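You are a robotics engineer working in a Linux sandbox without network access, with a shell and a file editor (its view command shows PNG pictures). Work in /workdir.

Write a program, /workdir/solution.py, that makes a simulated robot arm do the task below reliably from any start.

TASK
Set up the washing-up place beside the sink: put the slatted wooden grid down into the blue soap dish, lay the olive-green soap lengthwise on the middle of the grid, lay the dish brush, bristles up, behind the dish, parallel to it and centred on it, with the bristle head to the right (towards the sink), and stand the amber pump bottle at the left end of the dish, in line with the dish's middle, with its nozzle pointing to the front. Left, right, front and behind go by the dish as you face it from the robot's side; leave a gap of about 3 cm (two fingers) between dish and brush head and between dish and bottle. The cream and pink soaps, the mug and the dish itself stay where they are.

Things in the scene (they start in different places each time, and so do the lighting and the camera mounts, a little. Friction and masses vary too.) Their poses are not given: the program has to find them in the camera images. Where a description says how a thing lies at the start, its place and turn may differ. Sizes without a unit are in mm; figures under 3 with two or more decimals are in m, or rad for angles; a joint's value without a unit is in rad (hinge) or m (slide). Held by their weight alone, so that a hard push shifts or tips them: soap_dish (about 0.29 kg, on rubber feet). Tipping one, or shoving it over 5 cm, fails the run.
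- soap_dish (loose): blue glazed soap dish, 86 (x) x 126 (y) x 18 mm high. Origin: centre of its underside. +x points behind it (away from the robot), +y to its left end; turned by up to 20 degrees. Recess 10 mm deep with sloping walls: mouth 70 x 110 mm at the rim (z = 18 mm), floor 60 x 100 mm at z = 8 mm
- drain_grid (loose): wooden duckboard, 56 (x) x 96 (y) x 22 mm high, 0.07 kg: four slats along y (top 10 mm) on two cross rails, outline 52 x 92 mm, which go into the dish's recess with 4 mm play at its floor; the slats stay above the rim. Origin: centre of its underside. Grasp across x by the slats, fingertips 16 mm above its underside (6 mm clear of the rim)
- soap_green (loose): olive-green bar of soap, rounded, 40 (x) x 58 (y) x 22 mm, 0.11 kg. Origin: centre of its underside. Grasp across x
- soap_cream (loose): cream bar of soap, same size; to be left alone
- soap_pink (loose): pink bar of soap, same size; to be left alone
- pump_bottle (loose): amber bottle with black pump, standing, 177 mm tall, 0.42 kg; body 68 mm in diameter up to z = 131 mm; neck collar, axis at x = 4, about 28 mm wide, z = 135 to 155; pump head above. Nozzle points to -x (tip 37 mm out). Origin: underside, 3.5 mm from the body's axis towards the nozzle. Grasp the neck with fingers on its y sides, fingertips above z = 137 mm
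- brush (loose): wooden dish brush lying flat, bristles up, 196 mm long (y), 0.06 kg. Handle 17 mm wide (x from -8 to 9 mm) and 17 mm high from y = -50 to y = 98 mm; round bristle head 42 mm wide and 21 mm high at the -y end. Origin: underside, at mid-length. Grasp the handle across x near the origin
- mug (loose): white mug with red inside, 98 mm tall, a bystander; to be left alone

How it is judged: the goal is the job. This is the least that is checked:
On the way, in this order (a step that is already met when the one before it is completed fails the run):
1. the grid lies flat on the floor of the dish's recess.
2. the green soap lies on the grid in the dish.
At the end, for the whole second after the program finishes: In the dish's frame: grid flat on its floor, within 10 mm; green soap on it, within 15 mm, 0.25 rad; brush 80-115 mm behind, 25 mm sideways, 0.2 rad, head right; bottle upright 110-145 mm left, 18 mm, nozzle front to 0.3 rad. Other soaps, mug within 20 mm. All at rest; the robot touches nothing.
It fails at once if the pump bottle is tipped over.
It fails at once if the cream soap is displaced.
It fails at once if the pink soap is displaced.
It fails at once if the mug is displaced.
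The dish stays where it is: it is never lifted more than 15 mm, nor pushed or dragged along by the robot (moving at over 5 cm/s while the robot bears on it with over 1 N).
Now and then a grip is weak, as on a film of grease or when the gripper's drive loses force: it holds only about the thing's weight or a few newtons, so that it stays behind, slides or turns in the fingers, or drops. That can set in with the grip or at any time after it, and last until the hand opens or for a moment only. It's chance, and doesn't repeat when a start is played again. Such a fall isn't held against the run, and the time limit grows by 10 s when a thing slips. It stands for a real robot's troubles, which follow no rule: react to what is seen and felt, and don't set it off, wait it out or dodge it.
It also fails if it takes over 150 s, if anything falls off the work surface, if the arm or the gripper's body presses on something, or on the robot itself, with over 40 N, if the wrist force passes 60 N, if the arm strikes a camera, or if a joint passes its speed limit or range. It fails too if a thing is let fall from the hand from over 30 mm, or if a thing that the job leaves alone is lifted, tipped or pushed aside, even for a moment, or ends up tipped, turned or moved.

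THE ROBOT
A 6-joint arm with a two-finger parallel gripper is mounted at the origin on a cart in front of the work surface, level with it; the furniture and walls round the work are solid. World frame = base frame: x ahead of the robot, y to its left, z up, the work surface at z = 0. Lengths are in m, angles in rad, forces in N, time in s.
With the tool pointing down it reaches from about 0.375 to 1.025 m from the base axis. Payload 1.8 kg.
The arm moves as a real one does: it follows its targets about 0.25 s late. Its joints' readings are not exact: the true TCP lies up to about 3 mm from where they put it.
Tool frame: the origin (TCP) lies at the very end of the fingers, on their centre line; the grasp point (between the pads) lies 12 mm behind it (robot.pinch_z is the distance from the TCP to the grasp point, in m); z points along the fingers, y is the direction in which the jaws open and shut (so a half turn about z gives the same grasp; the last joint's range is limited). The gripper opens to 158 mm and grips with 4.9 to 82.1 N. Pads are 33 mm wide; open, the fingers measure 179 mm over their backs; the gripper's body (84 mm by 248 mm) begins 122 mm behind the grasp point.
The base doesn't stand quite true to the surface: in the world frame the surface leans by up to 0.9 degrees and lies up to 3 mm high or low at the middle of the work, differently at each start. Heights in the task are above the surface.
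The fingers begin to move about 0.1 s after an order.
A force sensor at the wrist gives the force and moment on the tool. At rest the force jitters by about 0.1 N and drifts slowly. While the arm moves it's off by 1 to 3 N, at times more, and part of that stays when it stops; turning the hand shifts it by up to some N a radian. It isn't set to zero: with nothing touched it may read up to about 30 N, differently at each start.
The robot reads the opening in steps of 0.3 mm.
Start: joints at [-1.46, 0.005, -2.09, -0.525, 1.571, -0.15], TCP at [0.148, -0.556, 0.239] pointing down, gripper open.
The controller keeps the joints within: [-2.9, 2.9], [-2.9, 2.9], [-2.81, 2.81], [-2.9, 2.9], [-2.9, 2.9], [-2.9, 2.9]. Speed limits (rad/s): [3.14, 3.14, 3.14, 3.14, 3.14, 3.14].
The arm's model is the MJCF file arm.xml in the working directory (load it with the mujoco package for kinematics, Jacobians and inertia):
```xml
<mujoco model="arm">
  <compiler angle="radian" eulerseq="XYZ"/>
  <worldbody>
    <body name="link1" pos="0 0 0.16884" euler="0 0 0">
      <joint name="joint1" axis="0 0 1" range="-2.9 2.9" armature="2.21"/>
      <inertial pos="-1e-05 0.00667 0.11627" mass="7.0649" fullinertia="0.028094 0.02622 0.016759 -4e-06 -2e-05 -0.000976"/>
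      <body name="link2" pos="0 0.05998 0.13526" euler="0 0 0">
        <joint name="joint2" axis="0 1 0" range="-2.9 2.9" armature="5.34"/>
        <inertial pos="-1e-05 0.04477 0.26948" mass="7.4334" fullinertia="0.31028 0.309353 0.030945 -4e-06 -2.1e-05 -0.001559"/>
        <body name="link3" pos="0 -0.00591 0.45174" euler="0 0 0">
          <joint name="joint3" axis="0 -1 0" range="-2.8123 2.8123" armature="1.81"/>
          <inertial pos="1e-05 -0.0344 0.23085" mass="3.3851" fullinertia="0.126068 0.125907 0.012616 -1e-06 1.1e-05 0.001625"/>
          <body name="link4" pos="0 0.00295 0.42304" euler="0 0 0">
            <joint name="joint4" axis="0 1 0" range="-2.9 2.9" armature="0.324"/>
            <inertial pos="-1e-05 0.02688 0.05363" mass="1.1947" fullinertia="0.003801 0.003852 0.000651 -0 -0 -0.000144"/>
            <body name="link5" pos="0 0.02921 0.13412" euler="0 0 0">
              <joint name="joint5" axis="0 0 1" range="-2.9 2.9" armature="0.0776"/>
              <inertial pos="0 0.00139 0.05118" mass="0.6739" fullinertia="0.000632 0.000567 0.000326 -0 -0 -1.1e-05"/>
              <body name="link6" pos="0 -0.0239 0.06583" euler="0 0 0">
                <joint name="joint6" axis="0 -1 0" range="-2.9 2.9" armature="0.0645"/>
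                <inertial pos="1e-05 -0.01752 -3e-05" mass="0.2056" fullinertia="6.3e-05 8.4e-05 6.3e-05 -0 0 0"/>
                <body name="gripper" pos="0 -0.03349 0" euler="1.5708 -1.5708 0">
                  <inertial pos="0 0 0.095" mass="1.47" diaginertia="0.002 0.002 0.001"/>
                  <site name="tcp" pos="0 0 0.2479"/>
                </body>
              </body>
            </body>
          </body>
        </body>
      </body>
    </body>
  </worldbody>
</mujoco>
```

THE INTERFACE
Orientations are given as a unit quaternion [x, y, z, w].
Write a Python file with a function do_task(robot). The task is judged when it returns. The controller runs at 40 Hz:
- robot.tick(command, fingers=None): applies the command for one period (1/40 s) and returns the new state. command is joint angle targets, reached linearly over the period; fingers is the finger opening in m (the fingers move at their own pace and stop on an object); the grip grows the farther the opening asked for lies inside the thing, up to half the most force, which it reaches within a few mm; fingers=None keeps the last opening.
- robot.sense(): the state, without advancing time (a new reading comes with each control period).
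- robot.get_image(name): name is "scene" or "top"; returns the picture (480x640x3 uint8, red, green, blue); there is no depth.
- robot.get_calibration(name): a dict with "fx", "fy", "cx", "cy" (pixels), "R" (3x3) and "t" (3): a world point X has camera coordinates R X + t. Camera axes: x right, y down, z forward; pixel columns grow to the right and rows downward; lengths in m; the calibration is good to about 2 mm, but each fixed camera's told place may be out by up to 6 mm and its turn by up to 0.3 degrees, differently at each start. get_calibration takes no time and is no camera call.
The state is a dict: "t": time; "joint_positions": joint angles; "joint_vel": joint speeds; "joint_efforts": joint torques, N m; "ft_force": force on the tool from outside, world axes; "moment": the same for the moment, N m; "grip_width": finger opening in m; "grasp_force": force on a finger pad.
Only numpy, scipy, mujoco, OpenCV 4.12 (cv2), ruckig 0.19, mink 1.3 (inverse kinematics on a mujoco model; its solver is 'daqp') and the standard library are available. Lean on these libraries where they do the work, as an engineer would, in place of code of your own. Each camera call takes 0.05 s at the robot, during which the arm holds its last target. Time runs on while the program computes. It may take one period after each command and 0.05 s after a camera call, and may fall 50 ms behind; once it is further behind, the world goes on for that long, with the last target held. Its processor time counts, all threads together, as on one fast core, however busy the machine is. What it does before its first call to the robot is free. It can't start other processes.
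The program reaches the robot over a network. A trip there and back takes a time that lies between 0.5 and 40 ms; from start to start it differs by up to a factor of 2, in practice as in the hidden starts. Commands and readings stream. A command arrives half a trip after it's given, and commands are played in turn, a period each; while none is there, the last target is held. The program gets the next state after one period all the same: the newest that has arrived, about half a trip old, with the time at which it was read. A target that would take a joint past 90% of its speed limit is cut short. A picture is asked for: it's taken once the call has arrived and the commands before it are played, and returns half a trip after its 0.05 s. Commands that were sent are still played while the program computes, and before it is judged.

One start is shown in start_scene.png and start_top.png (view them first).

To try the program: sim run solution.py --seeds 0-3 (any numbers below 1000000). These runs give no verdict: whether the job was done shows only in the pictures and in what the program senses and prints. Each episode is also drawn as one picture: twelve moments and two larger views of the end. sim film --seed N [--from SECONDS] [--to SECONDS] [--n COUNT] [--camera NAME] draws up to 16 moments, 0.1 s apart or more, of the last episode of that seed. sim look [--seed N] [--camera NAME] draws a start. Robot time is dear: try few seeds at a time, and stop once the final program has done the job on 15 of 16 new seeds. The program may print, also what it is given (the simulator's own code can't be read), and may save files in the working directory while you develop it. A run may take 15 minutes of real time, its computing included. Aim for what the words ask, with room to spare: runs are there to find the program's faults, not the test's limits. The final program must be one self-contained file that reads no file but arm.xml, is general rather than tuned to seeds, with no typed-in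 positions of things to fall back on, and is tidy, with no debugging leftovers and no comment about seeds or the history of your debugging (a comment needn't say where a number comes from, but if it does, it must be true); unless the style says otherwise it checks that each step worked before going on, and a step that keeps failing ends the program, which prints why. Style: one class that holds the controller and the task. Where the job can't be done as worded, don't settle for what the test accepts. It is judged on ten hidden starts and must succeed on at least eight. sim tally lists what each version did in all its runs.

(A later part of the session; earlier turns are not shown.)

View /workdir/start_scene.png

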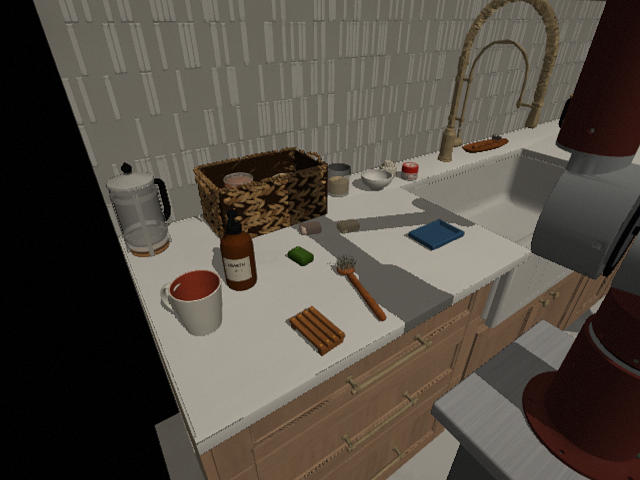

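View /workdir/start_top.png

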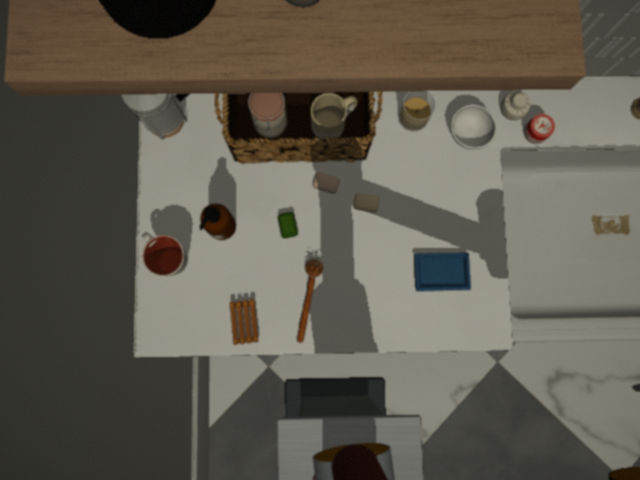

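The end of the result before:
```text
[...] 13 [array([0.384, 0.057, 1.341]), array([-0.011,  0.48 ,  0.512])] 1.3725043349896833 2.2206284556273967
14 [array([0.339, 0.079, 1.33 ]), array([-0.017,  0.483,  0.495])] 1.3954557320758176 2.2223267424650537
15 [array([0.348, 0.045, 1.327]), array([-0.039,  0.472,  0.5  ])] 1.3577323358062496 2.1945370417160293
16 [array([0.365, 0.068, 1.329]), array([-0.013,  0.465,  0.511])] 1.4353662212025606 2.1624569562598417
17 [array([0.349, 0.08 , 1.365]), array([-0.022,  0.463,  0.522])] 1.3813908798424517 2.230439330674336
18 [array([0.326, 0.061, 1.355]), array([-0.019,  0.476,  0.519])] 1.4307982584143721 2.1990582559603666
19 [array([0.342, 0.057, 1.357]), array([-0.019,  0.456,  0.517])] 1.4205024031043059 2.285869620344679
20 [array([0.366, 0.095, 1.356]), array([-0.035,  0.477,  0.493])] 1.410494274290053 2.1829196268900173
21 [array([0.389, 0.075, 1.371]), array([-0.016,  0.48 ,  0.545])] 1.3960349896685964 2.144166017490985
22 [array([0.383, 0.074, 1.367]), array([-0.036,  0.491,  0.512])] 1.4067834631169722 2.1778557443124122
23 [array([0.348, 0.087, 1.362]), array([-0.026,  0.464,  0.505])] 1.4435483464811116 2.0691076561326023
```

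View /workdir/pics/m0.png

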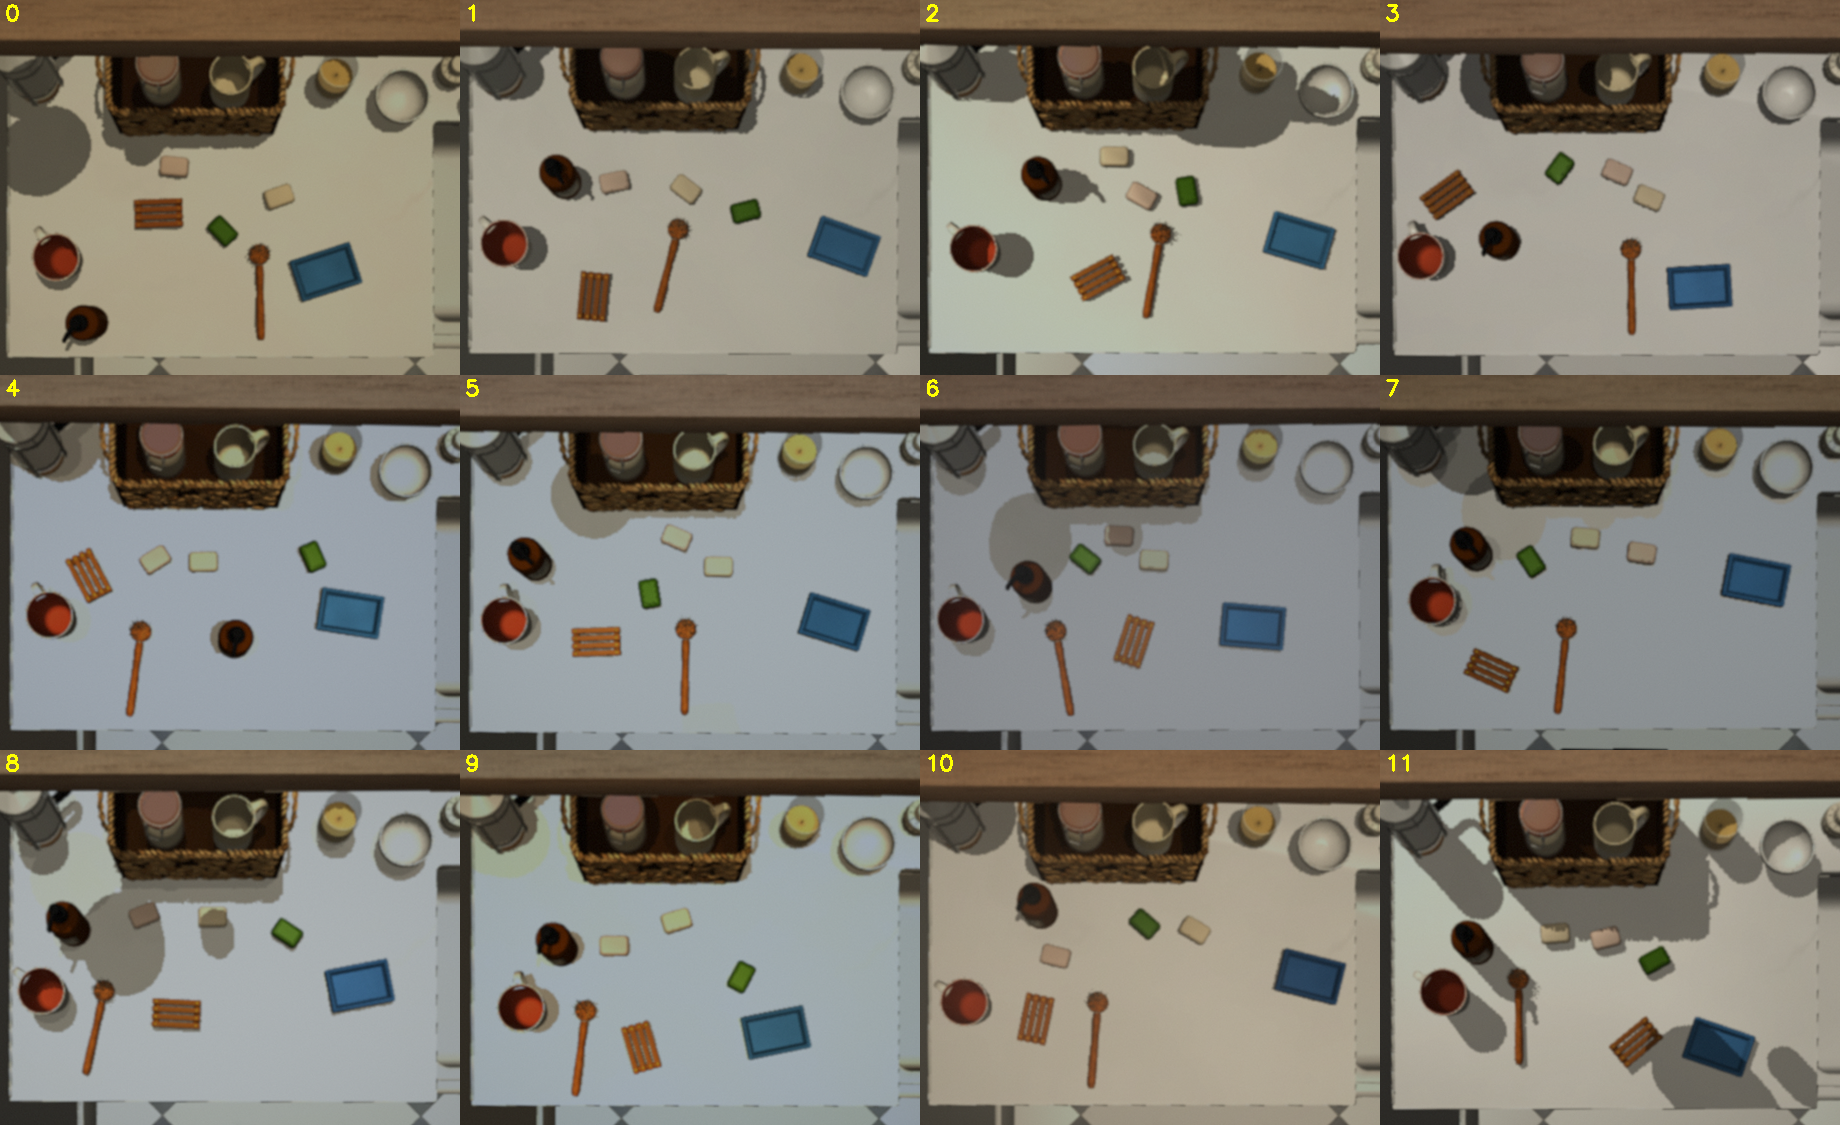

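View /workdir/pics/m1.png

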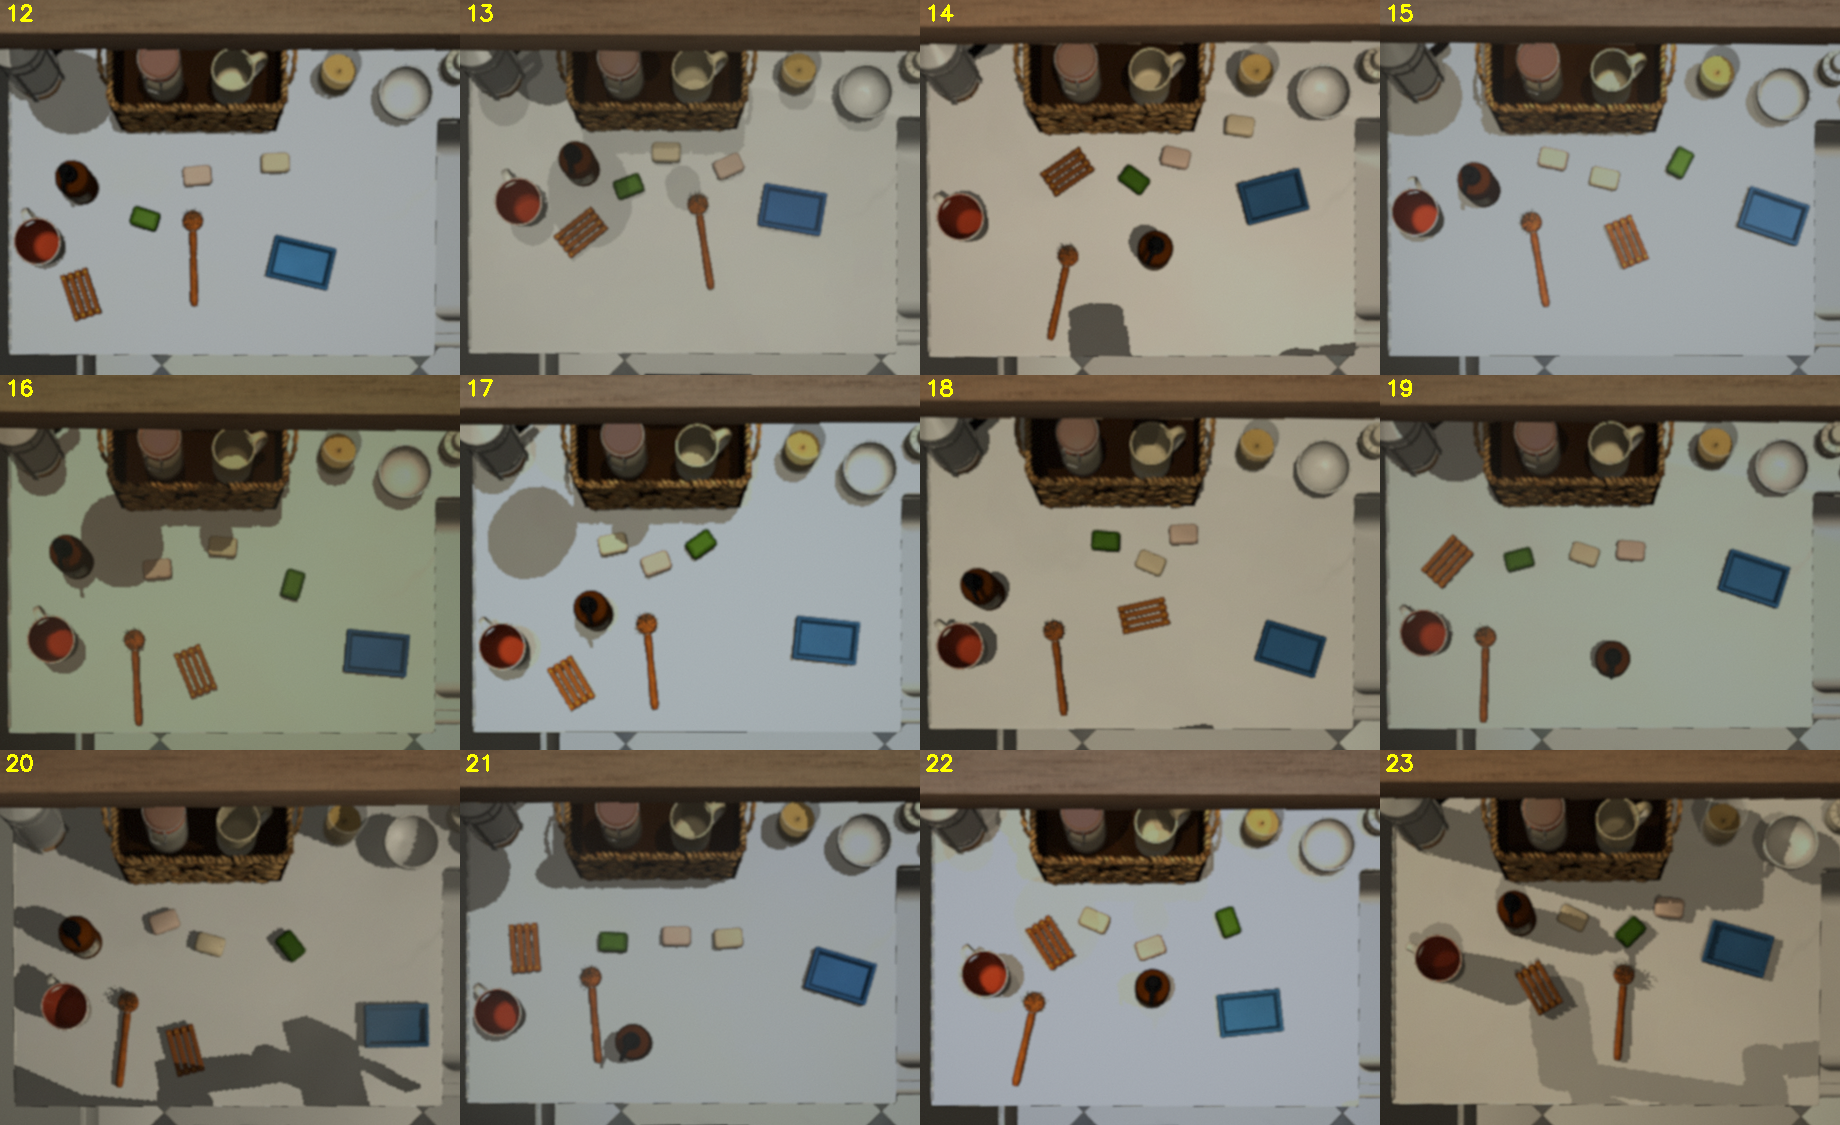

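```bash
cd /workdir; cat > z.py <<'E'
import pickle,numpy as np,cv2
t=[]
for i in (0,11,13,16,20,23):
    d=pickle.load(open(f'data/s{i}.pkl','rb'))
    t.append(cv2.resize(d['scene'][0][150:400,130:500],None,fx=2.5,fy=2.5,interpolation=cv2.INTER_CUBIC))
cv2.imwrite('pics/z.png',np.vstack([np.hstack(t[j*2:j*2+2]) for j in range(3)])[...,::-1])
t=[]
for i in (0,11,13,16,20,23):
    d=pickle.load(open(f'data/s{i}.pkl','rb'))
    t.append(cv2.resize(d['top'][0][140:390,130:500],None,fx=2.5,fy=2.5,interpolation=cv2.INTER_CUBIC))
im=np.vstack([np.hstack(t[j*2:j*2+2]) for j in range(3)])
cv2.imwrite('pics/z2.png',((im/255.)**.6*255).astype('u1')[...,::-1])
E
python z.py
```

View /workdir/pics/z.png

View /workdir/pics/z2.png

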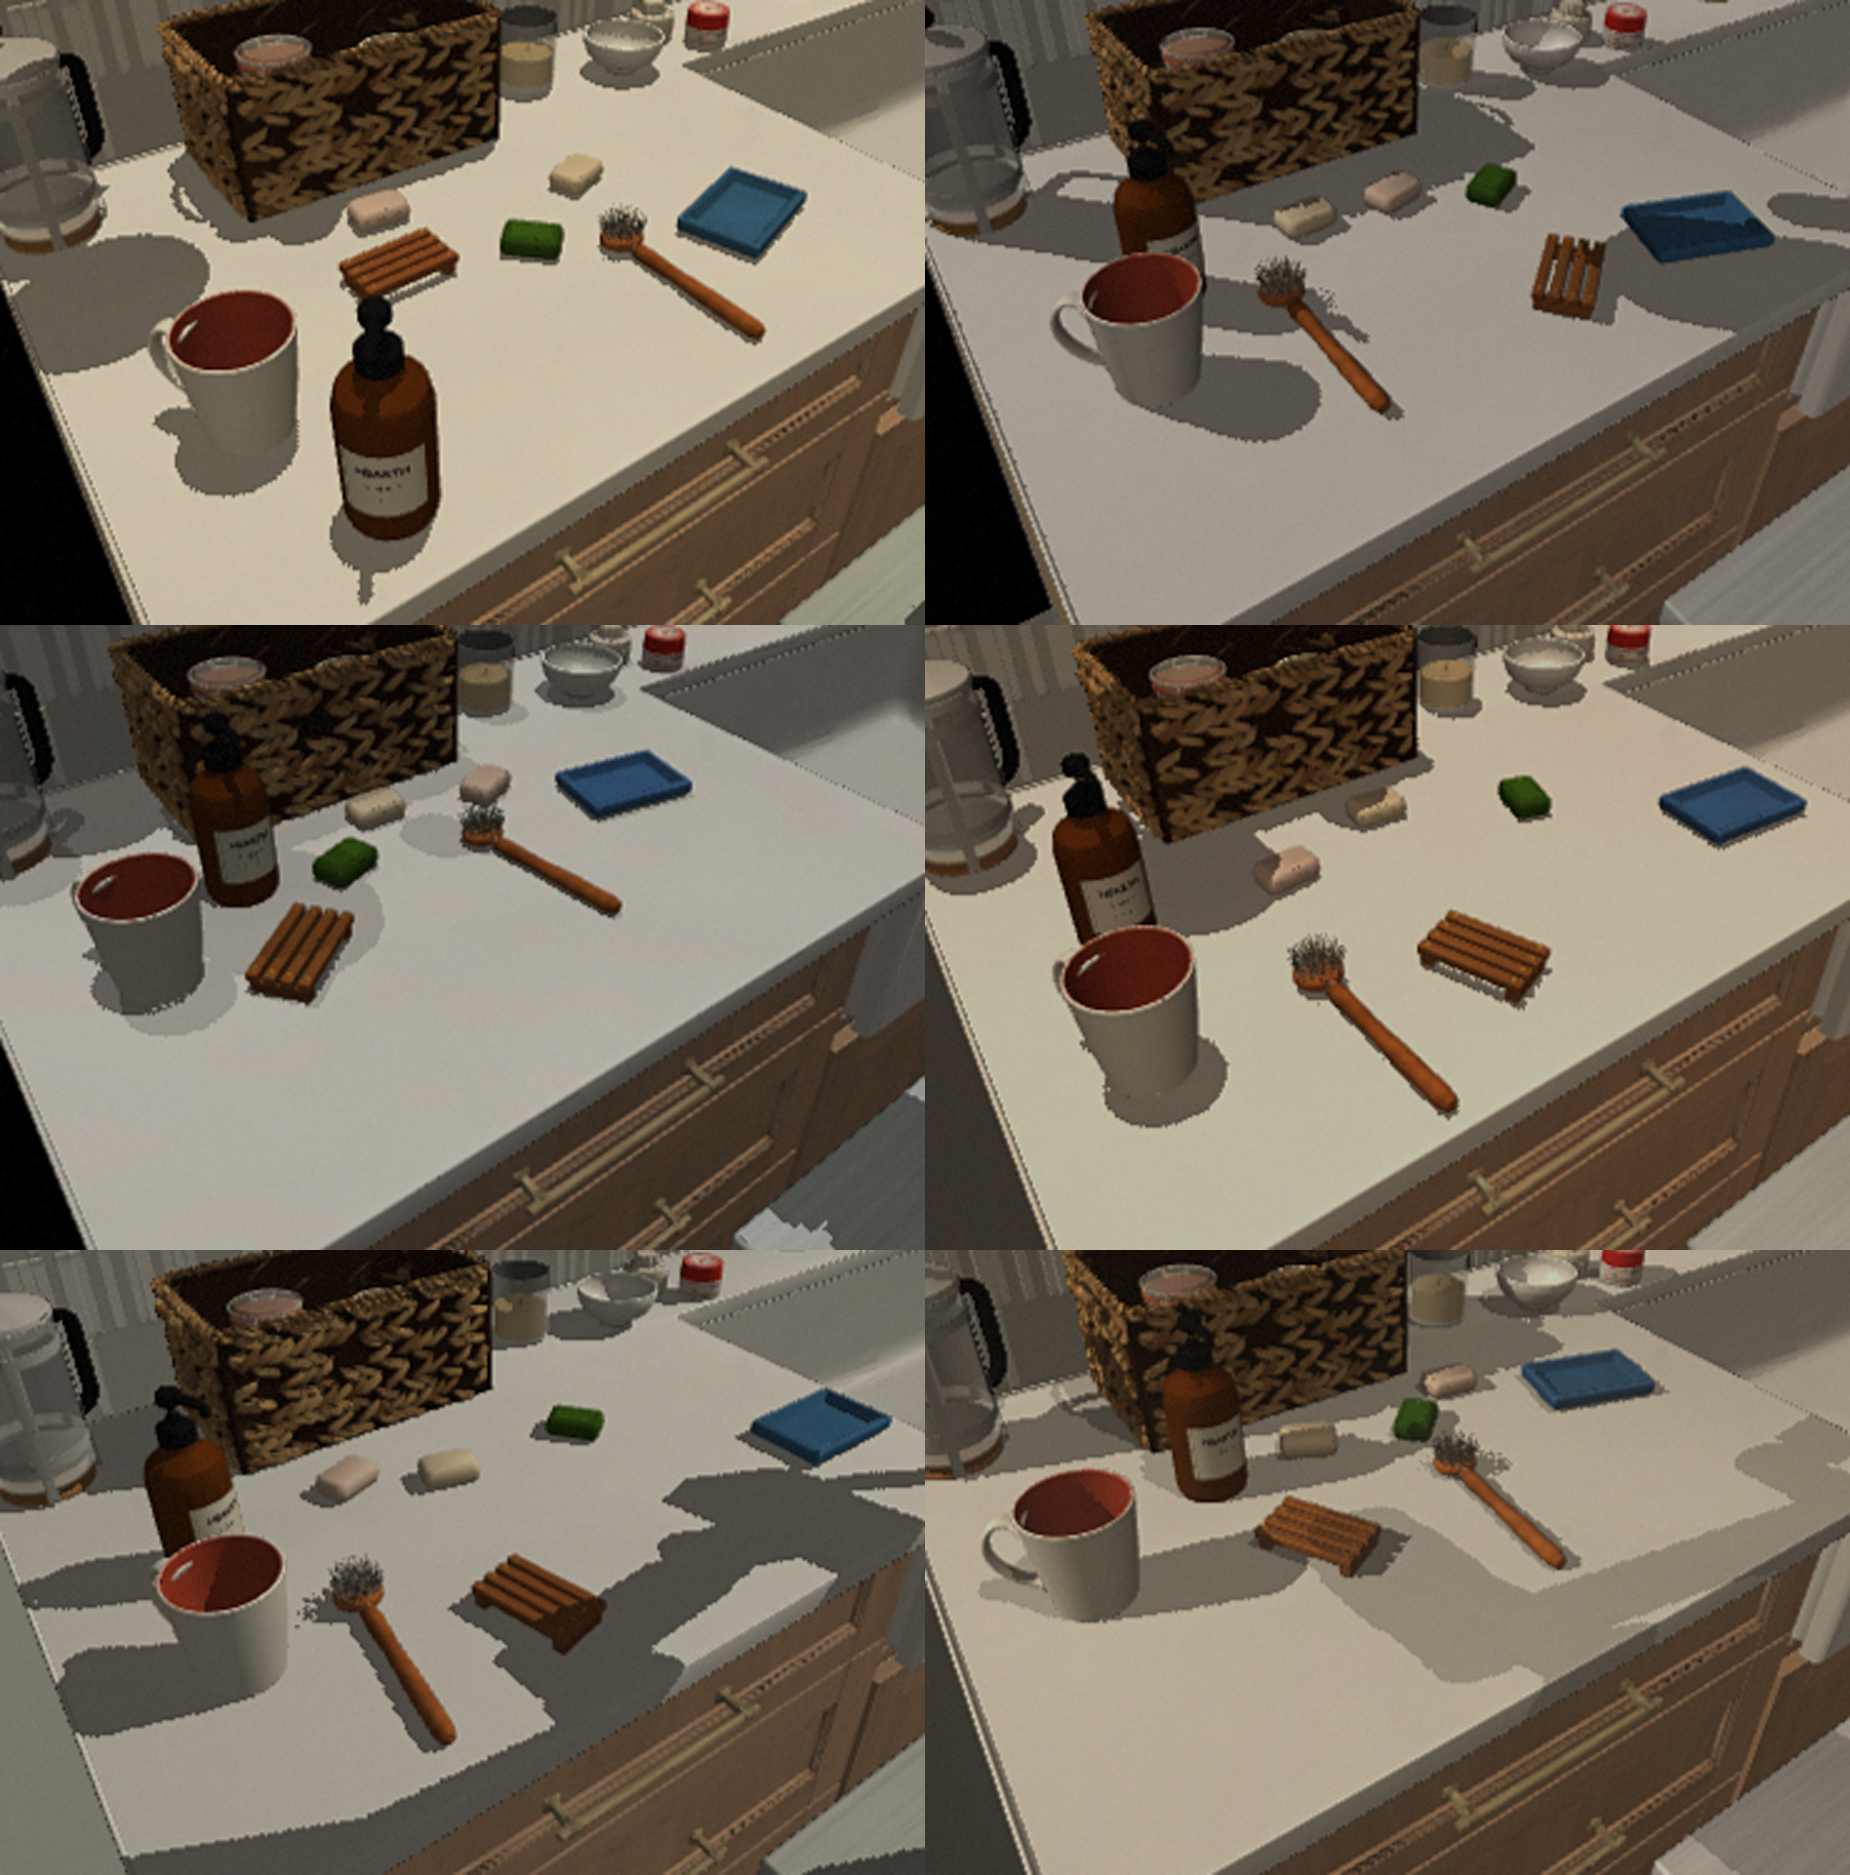

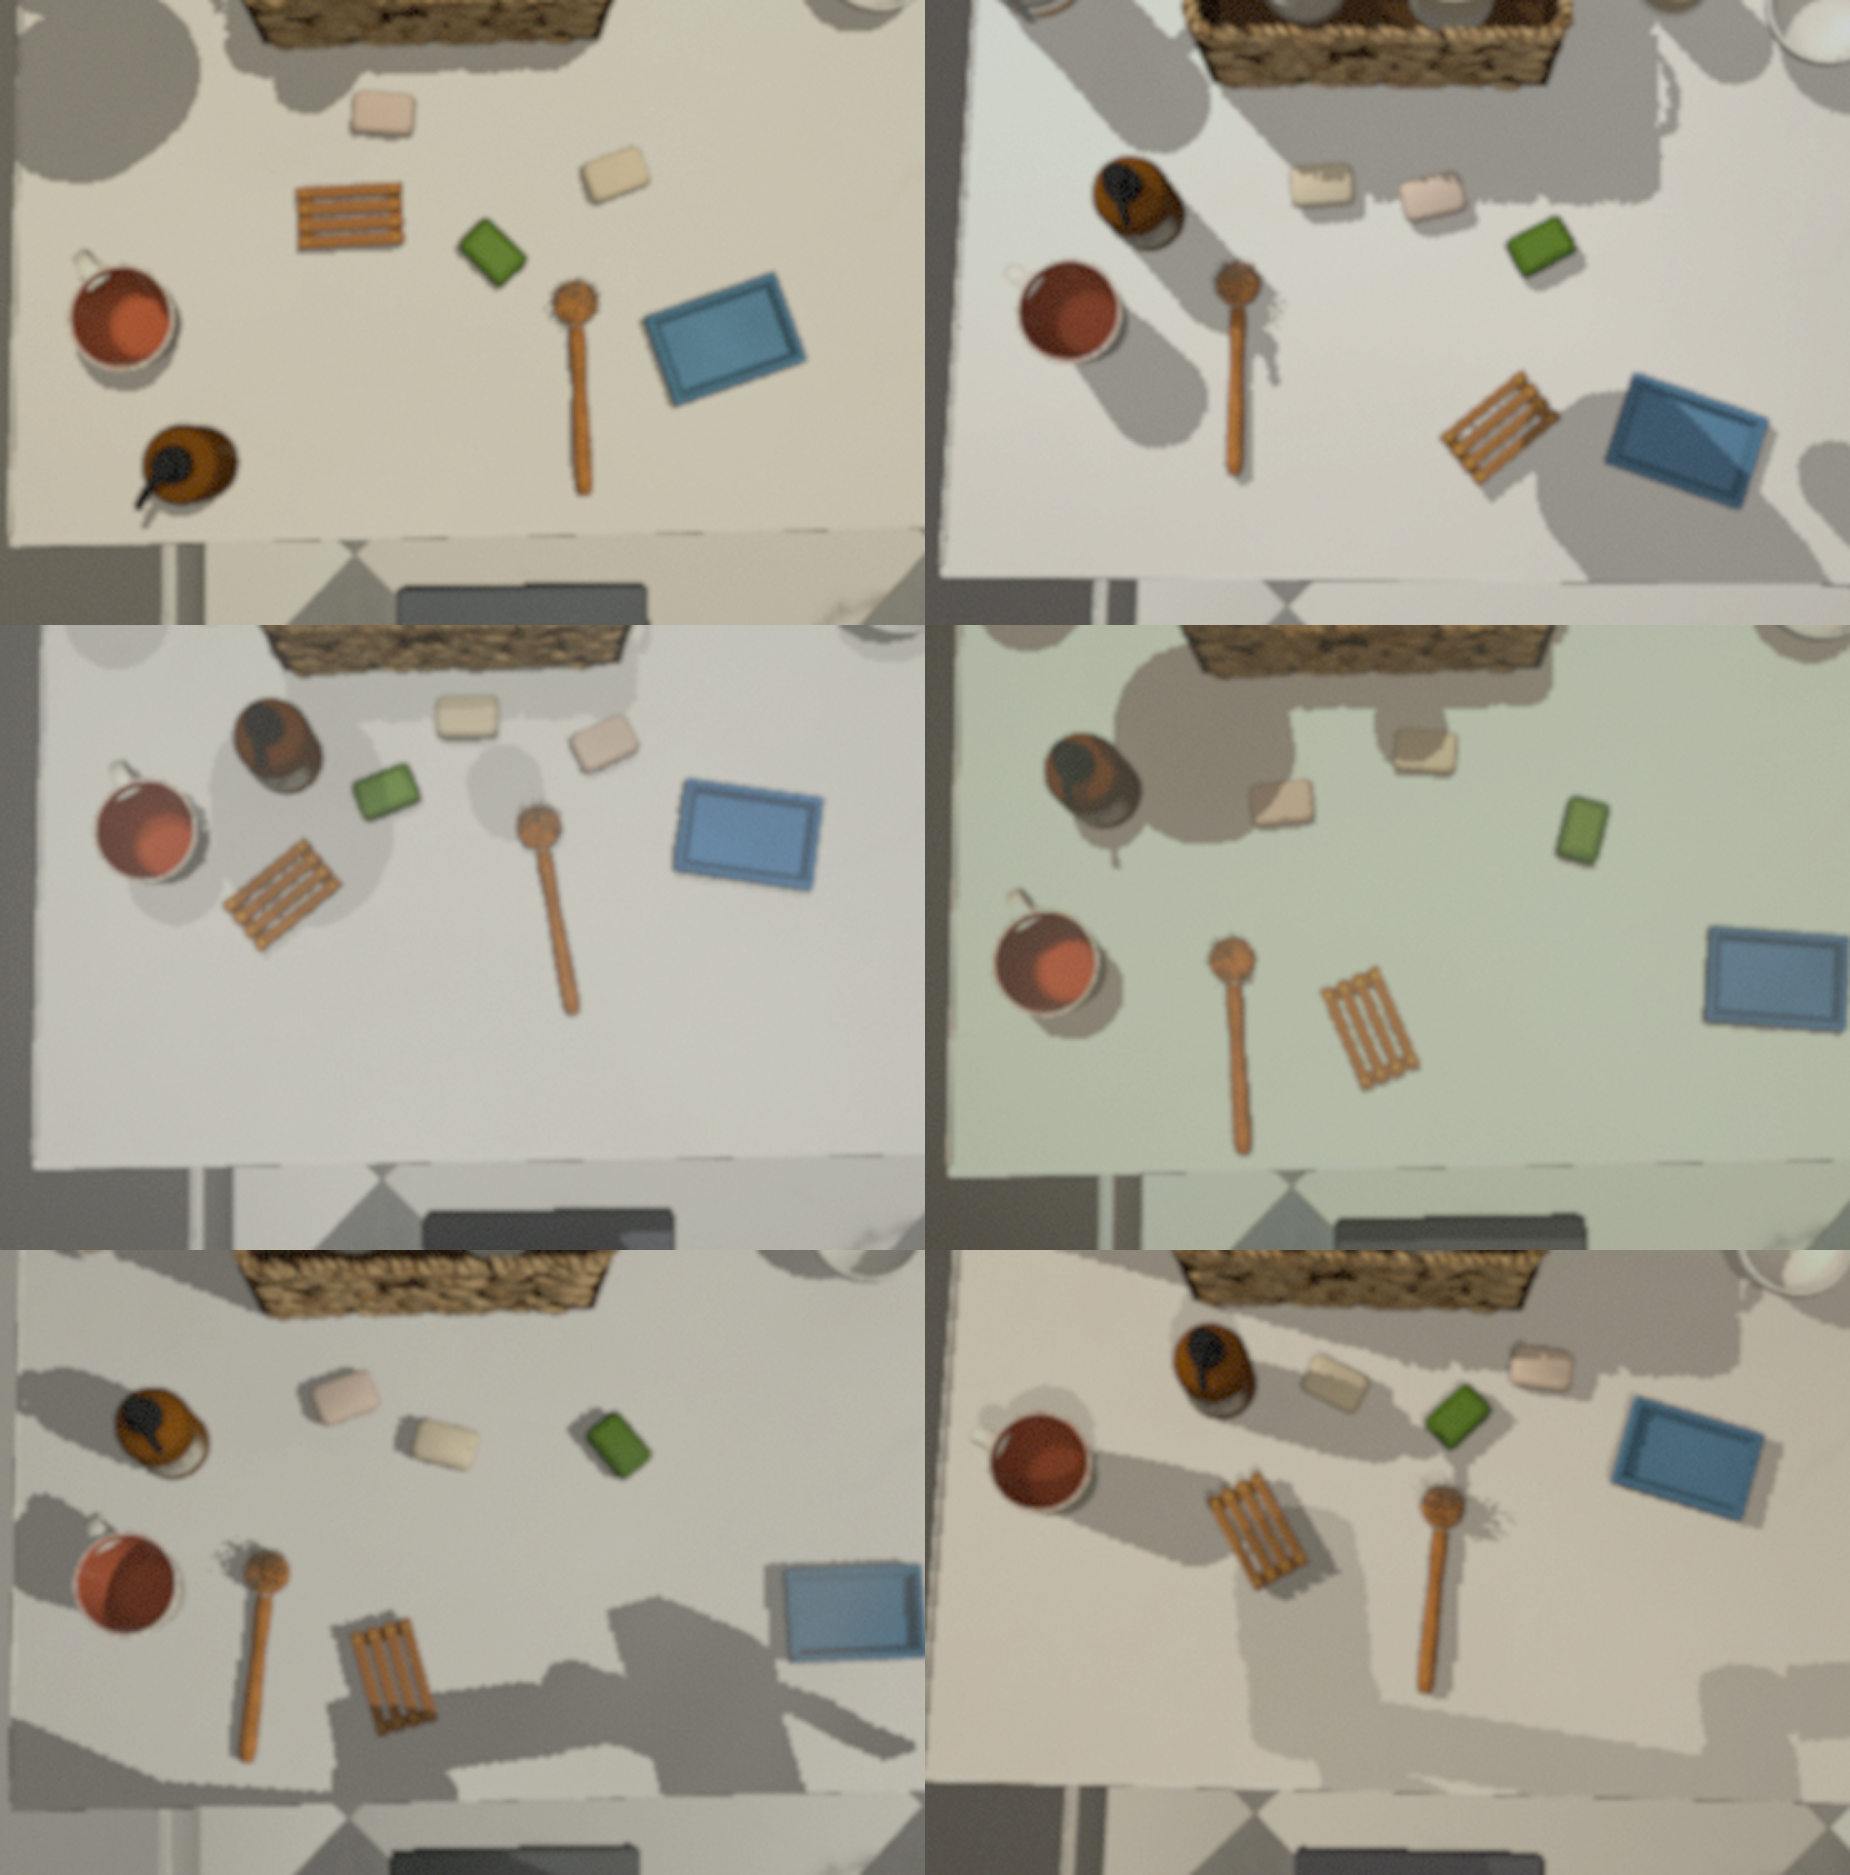

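```bash
cd /workdir; cat > g.py <<'E'
import pickle,numpy as np,cv2,mujoco
def ray(c,u,v):
    o=-c['R'].T@c['t'];d=c['R'].T@np.array([(u-c['cx'])/c['fx'],(v-c['cy'])/c['fy'],1]);return o,d
def on(c,u,v,ax=2,val=0):
    o,d=ray(c,u,v);return np.round(o+d*(val-o[ax])/d[ax],3)
d=pickle.load(open('data/s0.pkl','rb'))
cv2.imwrite('pics/a.png',cv2.resize(((d['scene'][0]/255.)**.6*255).astype('u1'),None,fx=2.5,fy=2.5,interpolation=cv2.INTER_CUBIC)[...,::-1])
cv2.imwrite('pics/b.png',cv2.resize(((d['top'][0]/255.)**.6*255).astype('u1'),None,fx=2.5,fy=2.5,interpolation=cv2.INTER_CUBIC)[...,::-1])
m=mujoco.MjModel.from_xml_path('arm.xml');da=mujoco.MjData(m);da.qpos[:]=d['s']['joint_positions'];mujoco.mj_forward(m,da)
print(da.xpos.round(3),da.site_xpos,da.site_xmat.reshape(3,3).round(2))
E
python g.py
```

View /workdir/pics/a.png

View /workdir/pics/b.png

```text
[[ 0.     0.     0.   ]
 [ 0.     0.     0.169]
 [ 0.06   0.007  0.304]
 [ 0.054  0.001  0.756]
 [ 0.097 -0.359  0.539]
 [ 0.141 -0.489  0.536]
 [ 0.148 -0.554  0.511]
 [ 0.148 -0.554  0.477]] [[ 0.14747081 -0.54870466  0.22961976]] [[ 0.26 -0.97 -0.  ]
 [-0.97 -0.26  0.02]
 [-0.02 -0.   -1.  ]]
```

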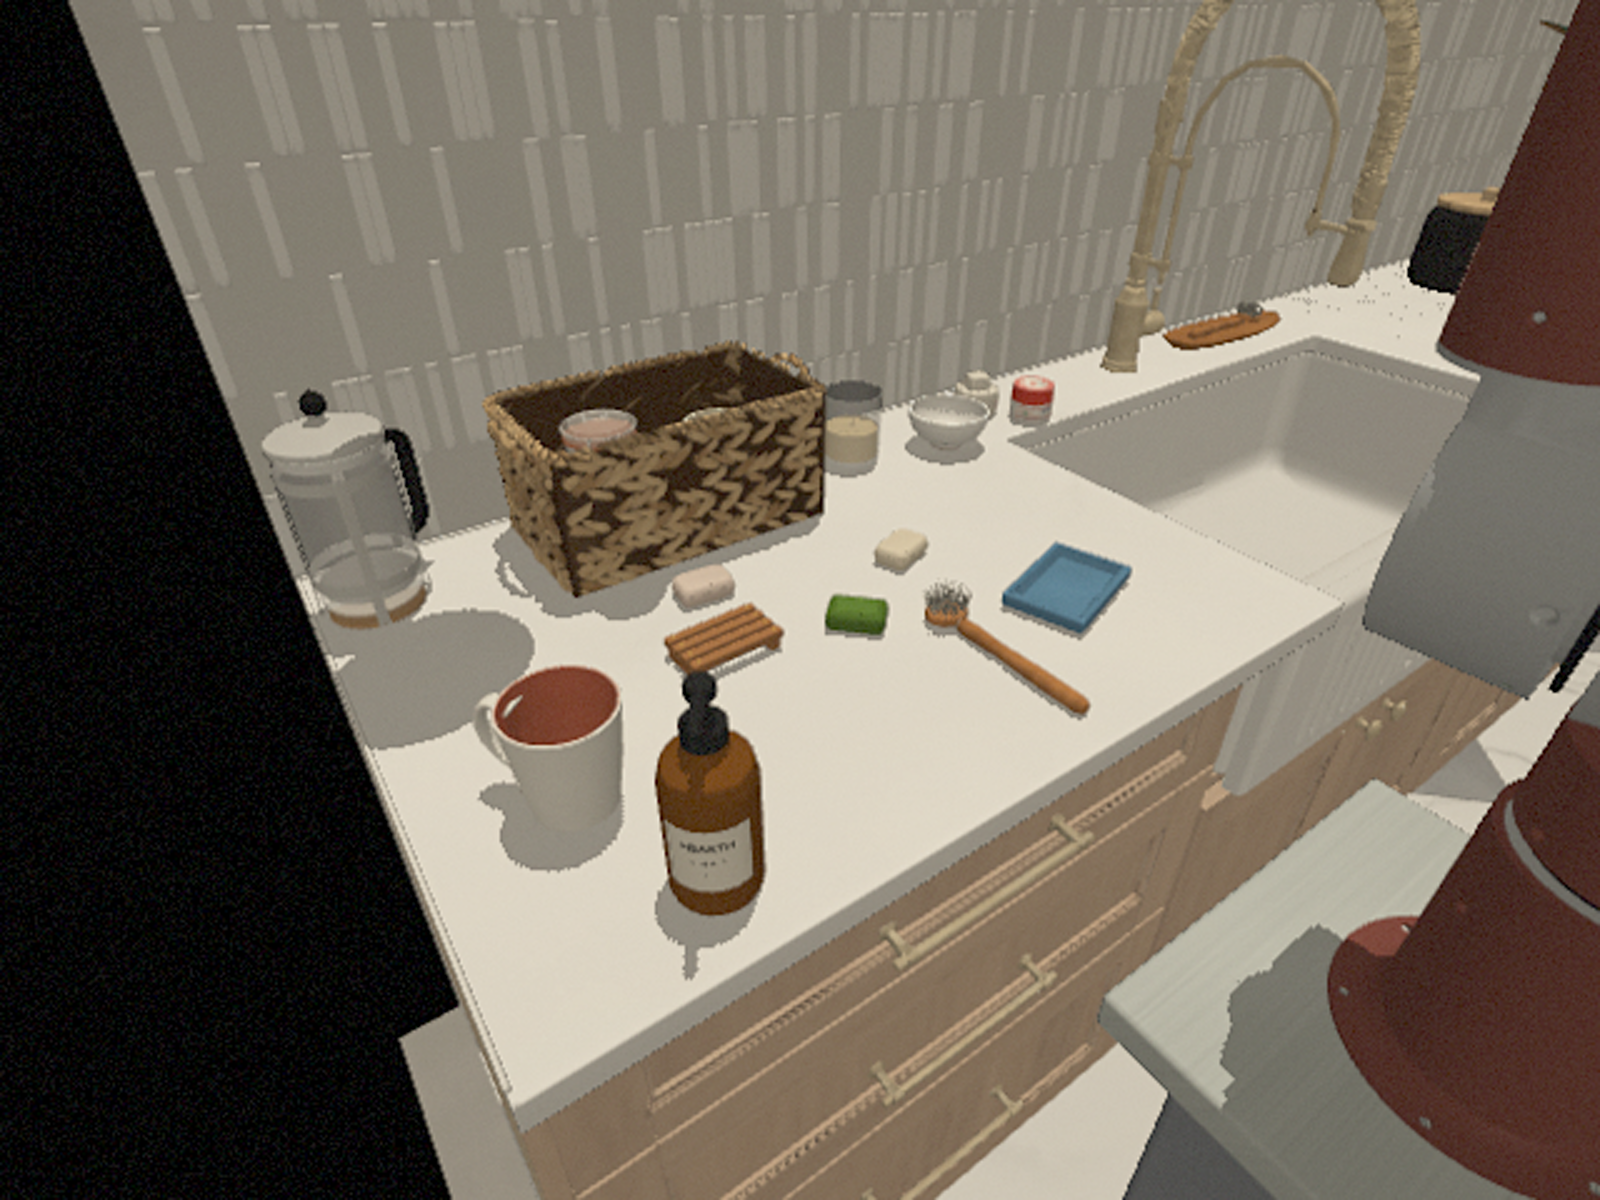

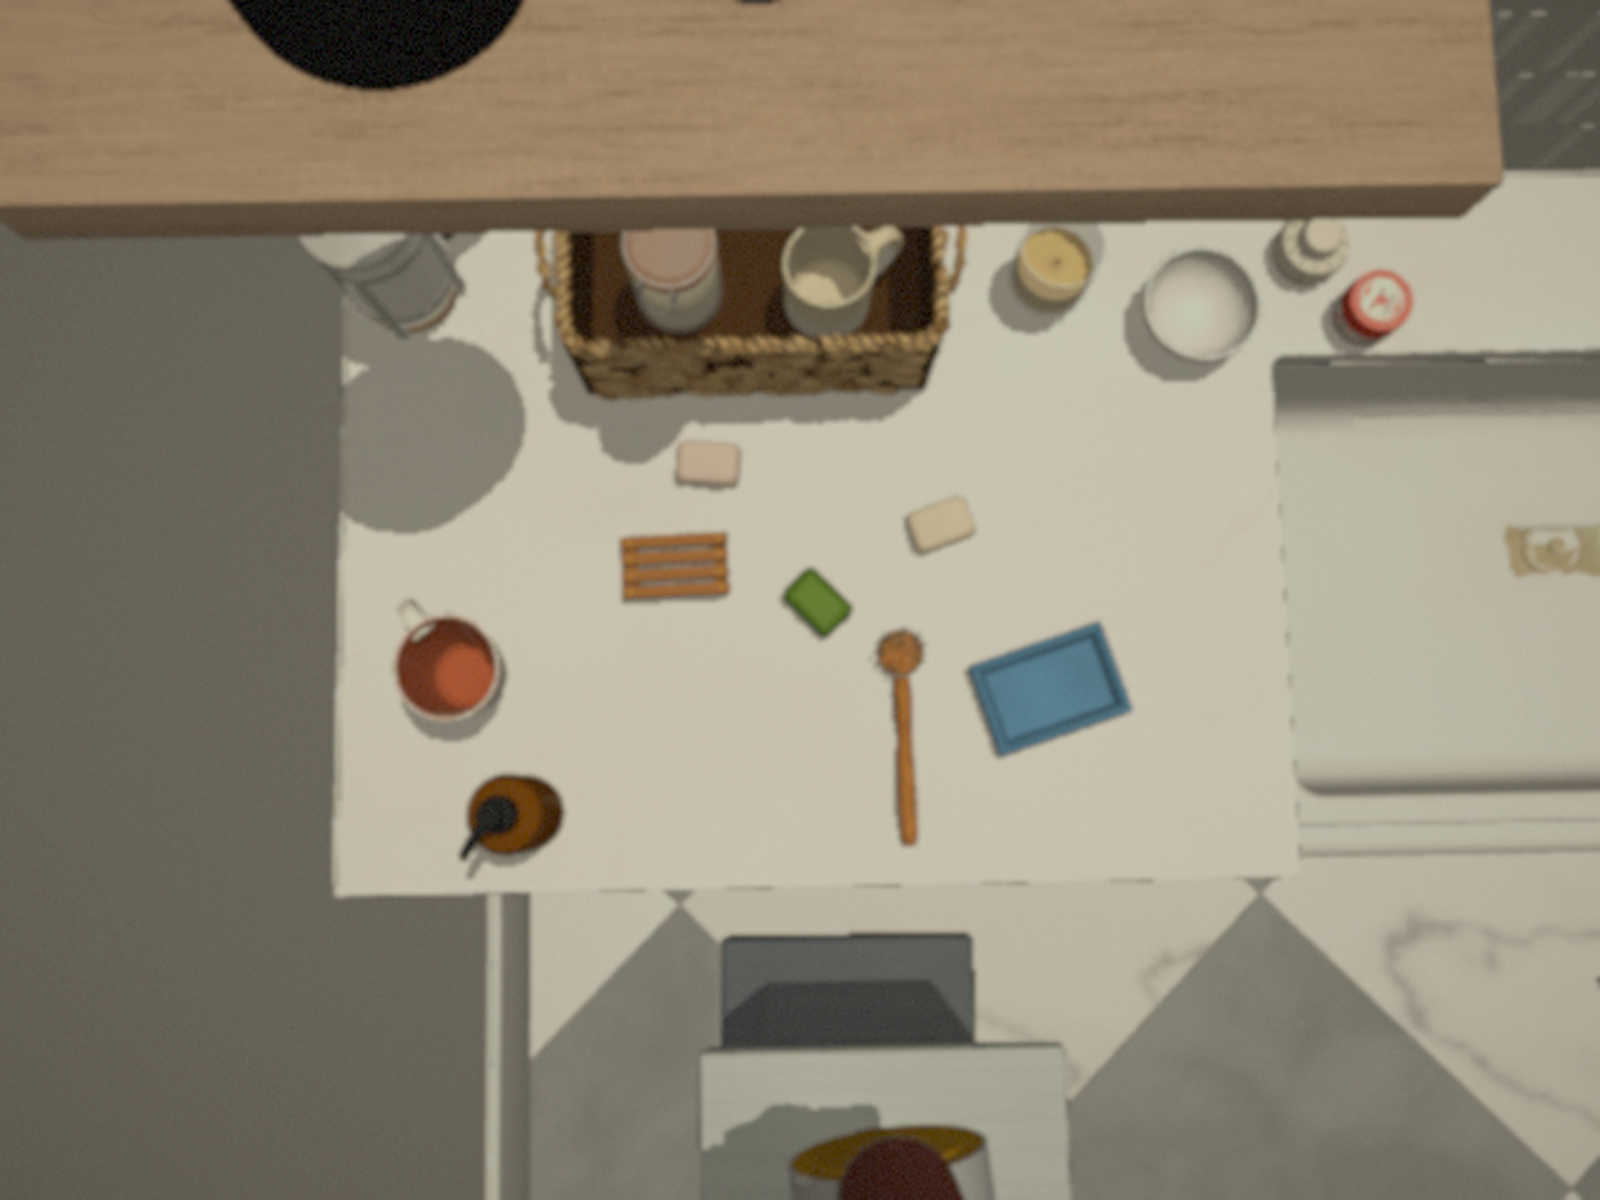

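```bash
cd /workdir; cat >> g.py <<'E'
S=d['scene_cal'];T=d['top_cal']
f=lambda p:((p[0]+.5)/2.5-.5,(p[1]+.5)/2.5-.5)
def tri(a,b):
    o1,d1=ray(S,*f(a));o2,d2=ray(T,*f(b));s=np.linalg.lstsq(np.c_[d1,-d2],o2-o1,rcond=None)[0];return (o1+d1*s[0]).round(3),(o2+d2*s[1]).round(3)
print('counter corner',tri((520,1102),(336,895)),tri((1340,604),(1298,875)),tri((1010,440),(1274,360)))
print('basket bottom',tri((577,594),(592,395)),tri((822,514),(925,390)))
print('basket top',tri((562,460),(575,345)),tri((822,388),(940,338)))
print('floor',tri((458,1005),(487,893)), [on(T,*f((490,1000)),2,z) for z in(-.85,-.9,-.95)])
print('tap',on(S,*f((1120,366))));y=on(S,*f((1120,366)))[1];print(on(S,*f((1345,282)),1,y),on(S,*f((1410,60)),1,y))
print('press',on(S,*f((378,605))),on(S,*f((312,395)),0,.85))
print('bottle',tri((700,680),(495,815)),'mug',tri((558,706),(447,668)))
# shelf front lower edge through all starts
A=[];b=[]
for i in range(24):
    e=pickle.load(open(f'data/s{i}.pkl','rb'));im=e['top'][0].astype(float).sum(2);c=e['top_cal']
    col=im[:,445:452].mean(1);g=np.diff(col[50:130]);v=50+np.argmax(g)+.5
    o,dd=ray(c,448,v);k=dd[0]/dd[2];A.append([1,-k]);b.append(o[0]-k*o[2]);print(i,v,on(c,448,v),o.round(3))
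print(np.linalg.lstsq(np.array(A),np.array(b),rcond=None)[0])
E
python g.py
```

```text
[[ 0.     0.     0.   ]
 [ 0.     0.     0.169]
 [ 0.06   0.007  0.304]
 [ 0.054  0.001  0.756]
 [ 0.097 -0.359  0.539]
 [ 0.141 -0.489  0.536]
 [ 0.148 -0.554  0.511]
 [ 0.148 -0.554  0.477]] [[ 0.14747081 -0.54870466  0.22961976]] [[ 0.26 -0.97 -0.  ]
 [-0.97 -0.26  0.02]
 [-0.02 -0.   -1.  ]]
counter corner (array([0.286, 0.474, 0.015]), array([0.289, 0.479, 0.016])) (array([ 0.293, -0.361,  0.   ]), array([ 0.288, -0.364,  0.002])) (array([ 0.753, -0.37 , -0.002]), array([ 0.755, -0.368, -0.002]))
basket bottom (array([0.73 , 0.255, 0.006]), array([0.731, 0.257, 0.006])) (array([ 0.733, -0.046, -0.002]), array([ 0.732, -0.047, -0.002]))
basket top (array([0.734, 0.246, 0.149]), array([0.736, 0.251, 0.15 ])) (array([ 0.737, -0.046,  0.15 ]), array([ 0.736, -0.046,  0.15 ]))
floor (array([0.325, 0.484, 0.063]), array([0.289, 0.344, 0.037])) [array([ 0.071,  0.521, -0.85 ]), array([ 0.063,  0.531, -0.9  ]), array([ 0.056,  0.541, -0.95 ])]
tap [ 0.847 -0.709  0.   ]
[ 0.55  -0.709  0.199] [ 0.561 -0.709  0.435]
press [0.832 0.421 0.   ] [0.85  0.416 0.211]
bottle (array([0.359, 0.31 , 0.18 ]), array([0.359, 0.309, 0.179])) mug (array([0.477, 0.361, 0.1  ]), array([0.478, 0.365, 0.101]))
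0 88.5 [ 0.888 -0.232  0.   ] [0.388 0.079 1.335]
1 101.5 [ 0.904 -0.211  0.   ] [0.372 0.077 1.34 ]
2 91.5 [ 0.906 -0.239  0.   ] [0.354 0.056 1.361]
3 96.5 [ 0.894 -0.232  0.   ] [0.353 0.064 1.352]
4 97.5 [ 0.902 -0.24   0.   ] [0.349 0.059 1.359]
5 105.5 [ 0.886 -0.243  0.   ] [0.386 0.079 1.334]
6 96.5 [ 0.903 -0.23   0.   ] [0.371 0.054 1.365]
7 91.5 [ 0.897 -0.252  0.   ] [0.364 0.07  1.33 ]
8 94.5 [ 0.92 -0.21  0.  ] [0.36  0.079 1.358]
9 94.5 [ 0.911 -0.251  0.   ] [0.354 0.084 1.352]
10 96.5 [ 0.894 -0.261  0.   ] [0.375 0.065 1.367]
11 102.5 [ 0.906 -0.22   0.   ] [0.341 0.081 1.327]
12 104.5 [ 0.901 -0.23   0.   ] [0.339 0.078 1.362]
13 87.5 [ 0.899 -0.221  0.   ] [0.384 0.057 1.341]
14 94.5 [ 0.918 -0.228  0.   ] [0.339 0.079 1.33 ]
15 88.5 [ 0.914 -0.216  0.   ] [0.348 0.045 1.327]
16 88.5 [ 0.891 -0.224  0.   ] [0.365 0.068 1.329]
17 93.5 [ 0.907 -0.231  0.   ] [0.349 0.08  1.365]
18 94.5 [ 0.913 -0.219  0.   ] [0.326 0.061 1.355]
19 97.5 [ 0.908 -0.235  0.   ] [0.342 0.057 1.357]
20 101.5 [ 0.888 -0.259  0.   ] [0.366 0.095 1.356]
21 114.5 [ 0.897 -0.232  0.   ] [0.389 0.075 1.371]
22 115.5 [ 0.882 -0.226  0.   ] [0.383 0.074 1.367]
23 100.5 [ 0.903 -0.25   0.   ] [0.348 0.087 1.362]
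[0.72689461 0.43510269]
```

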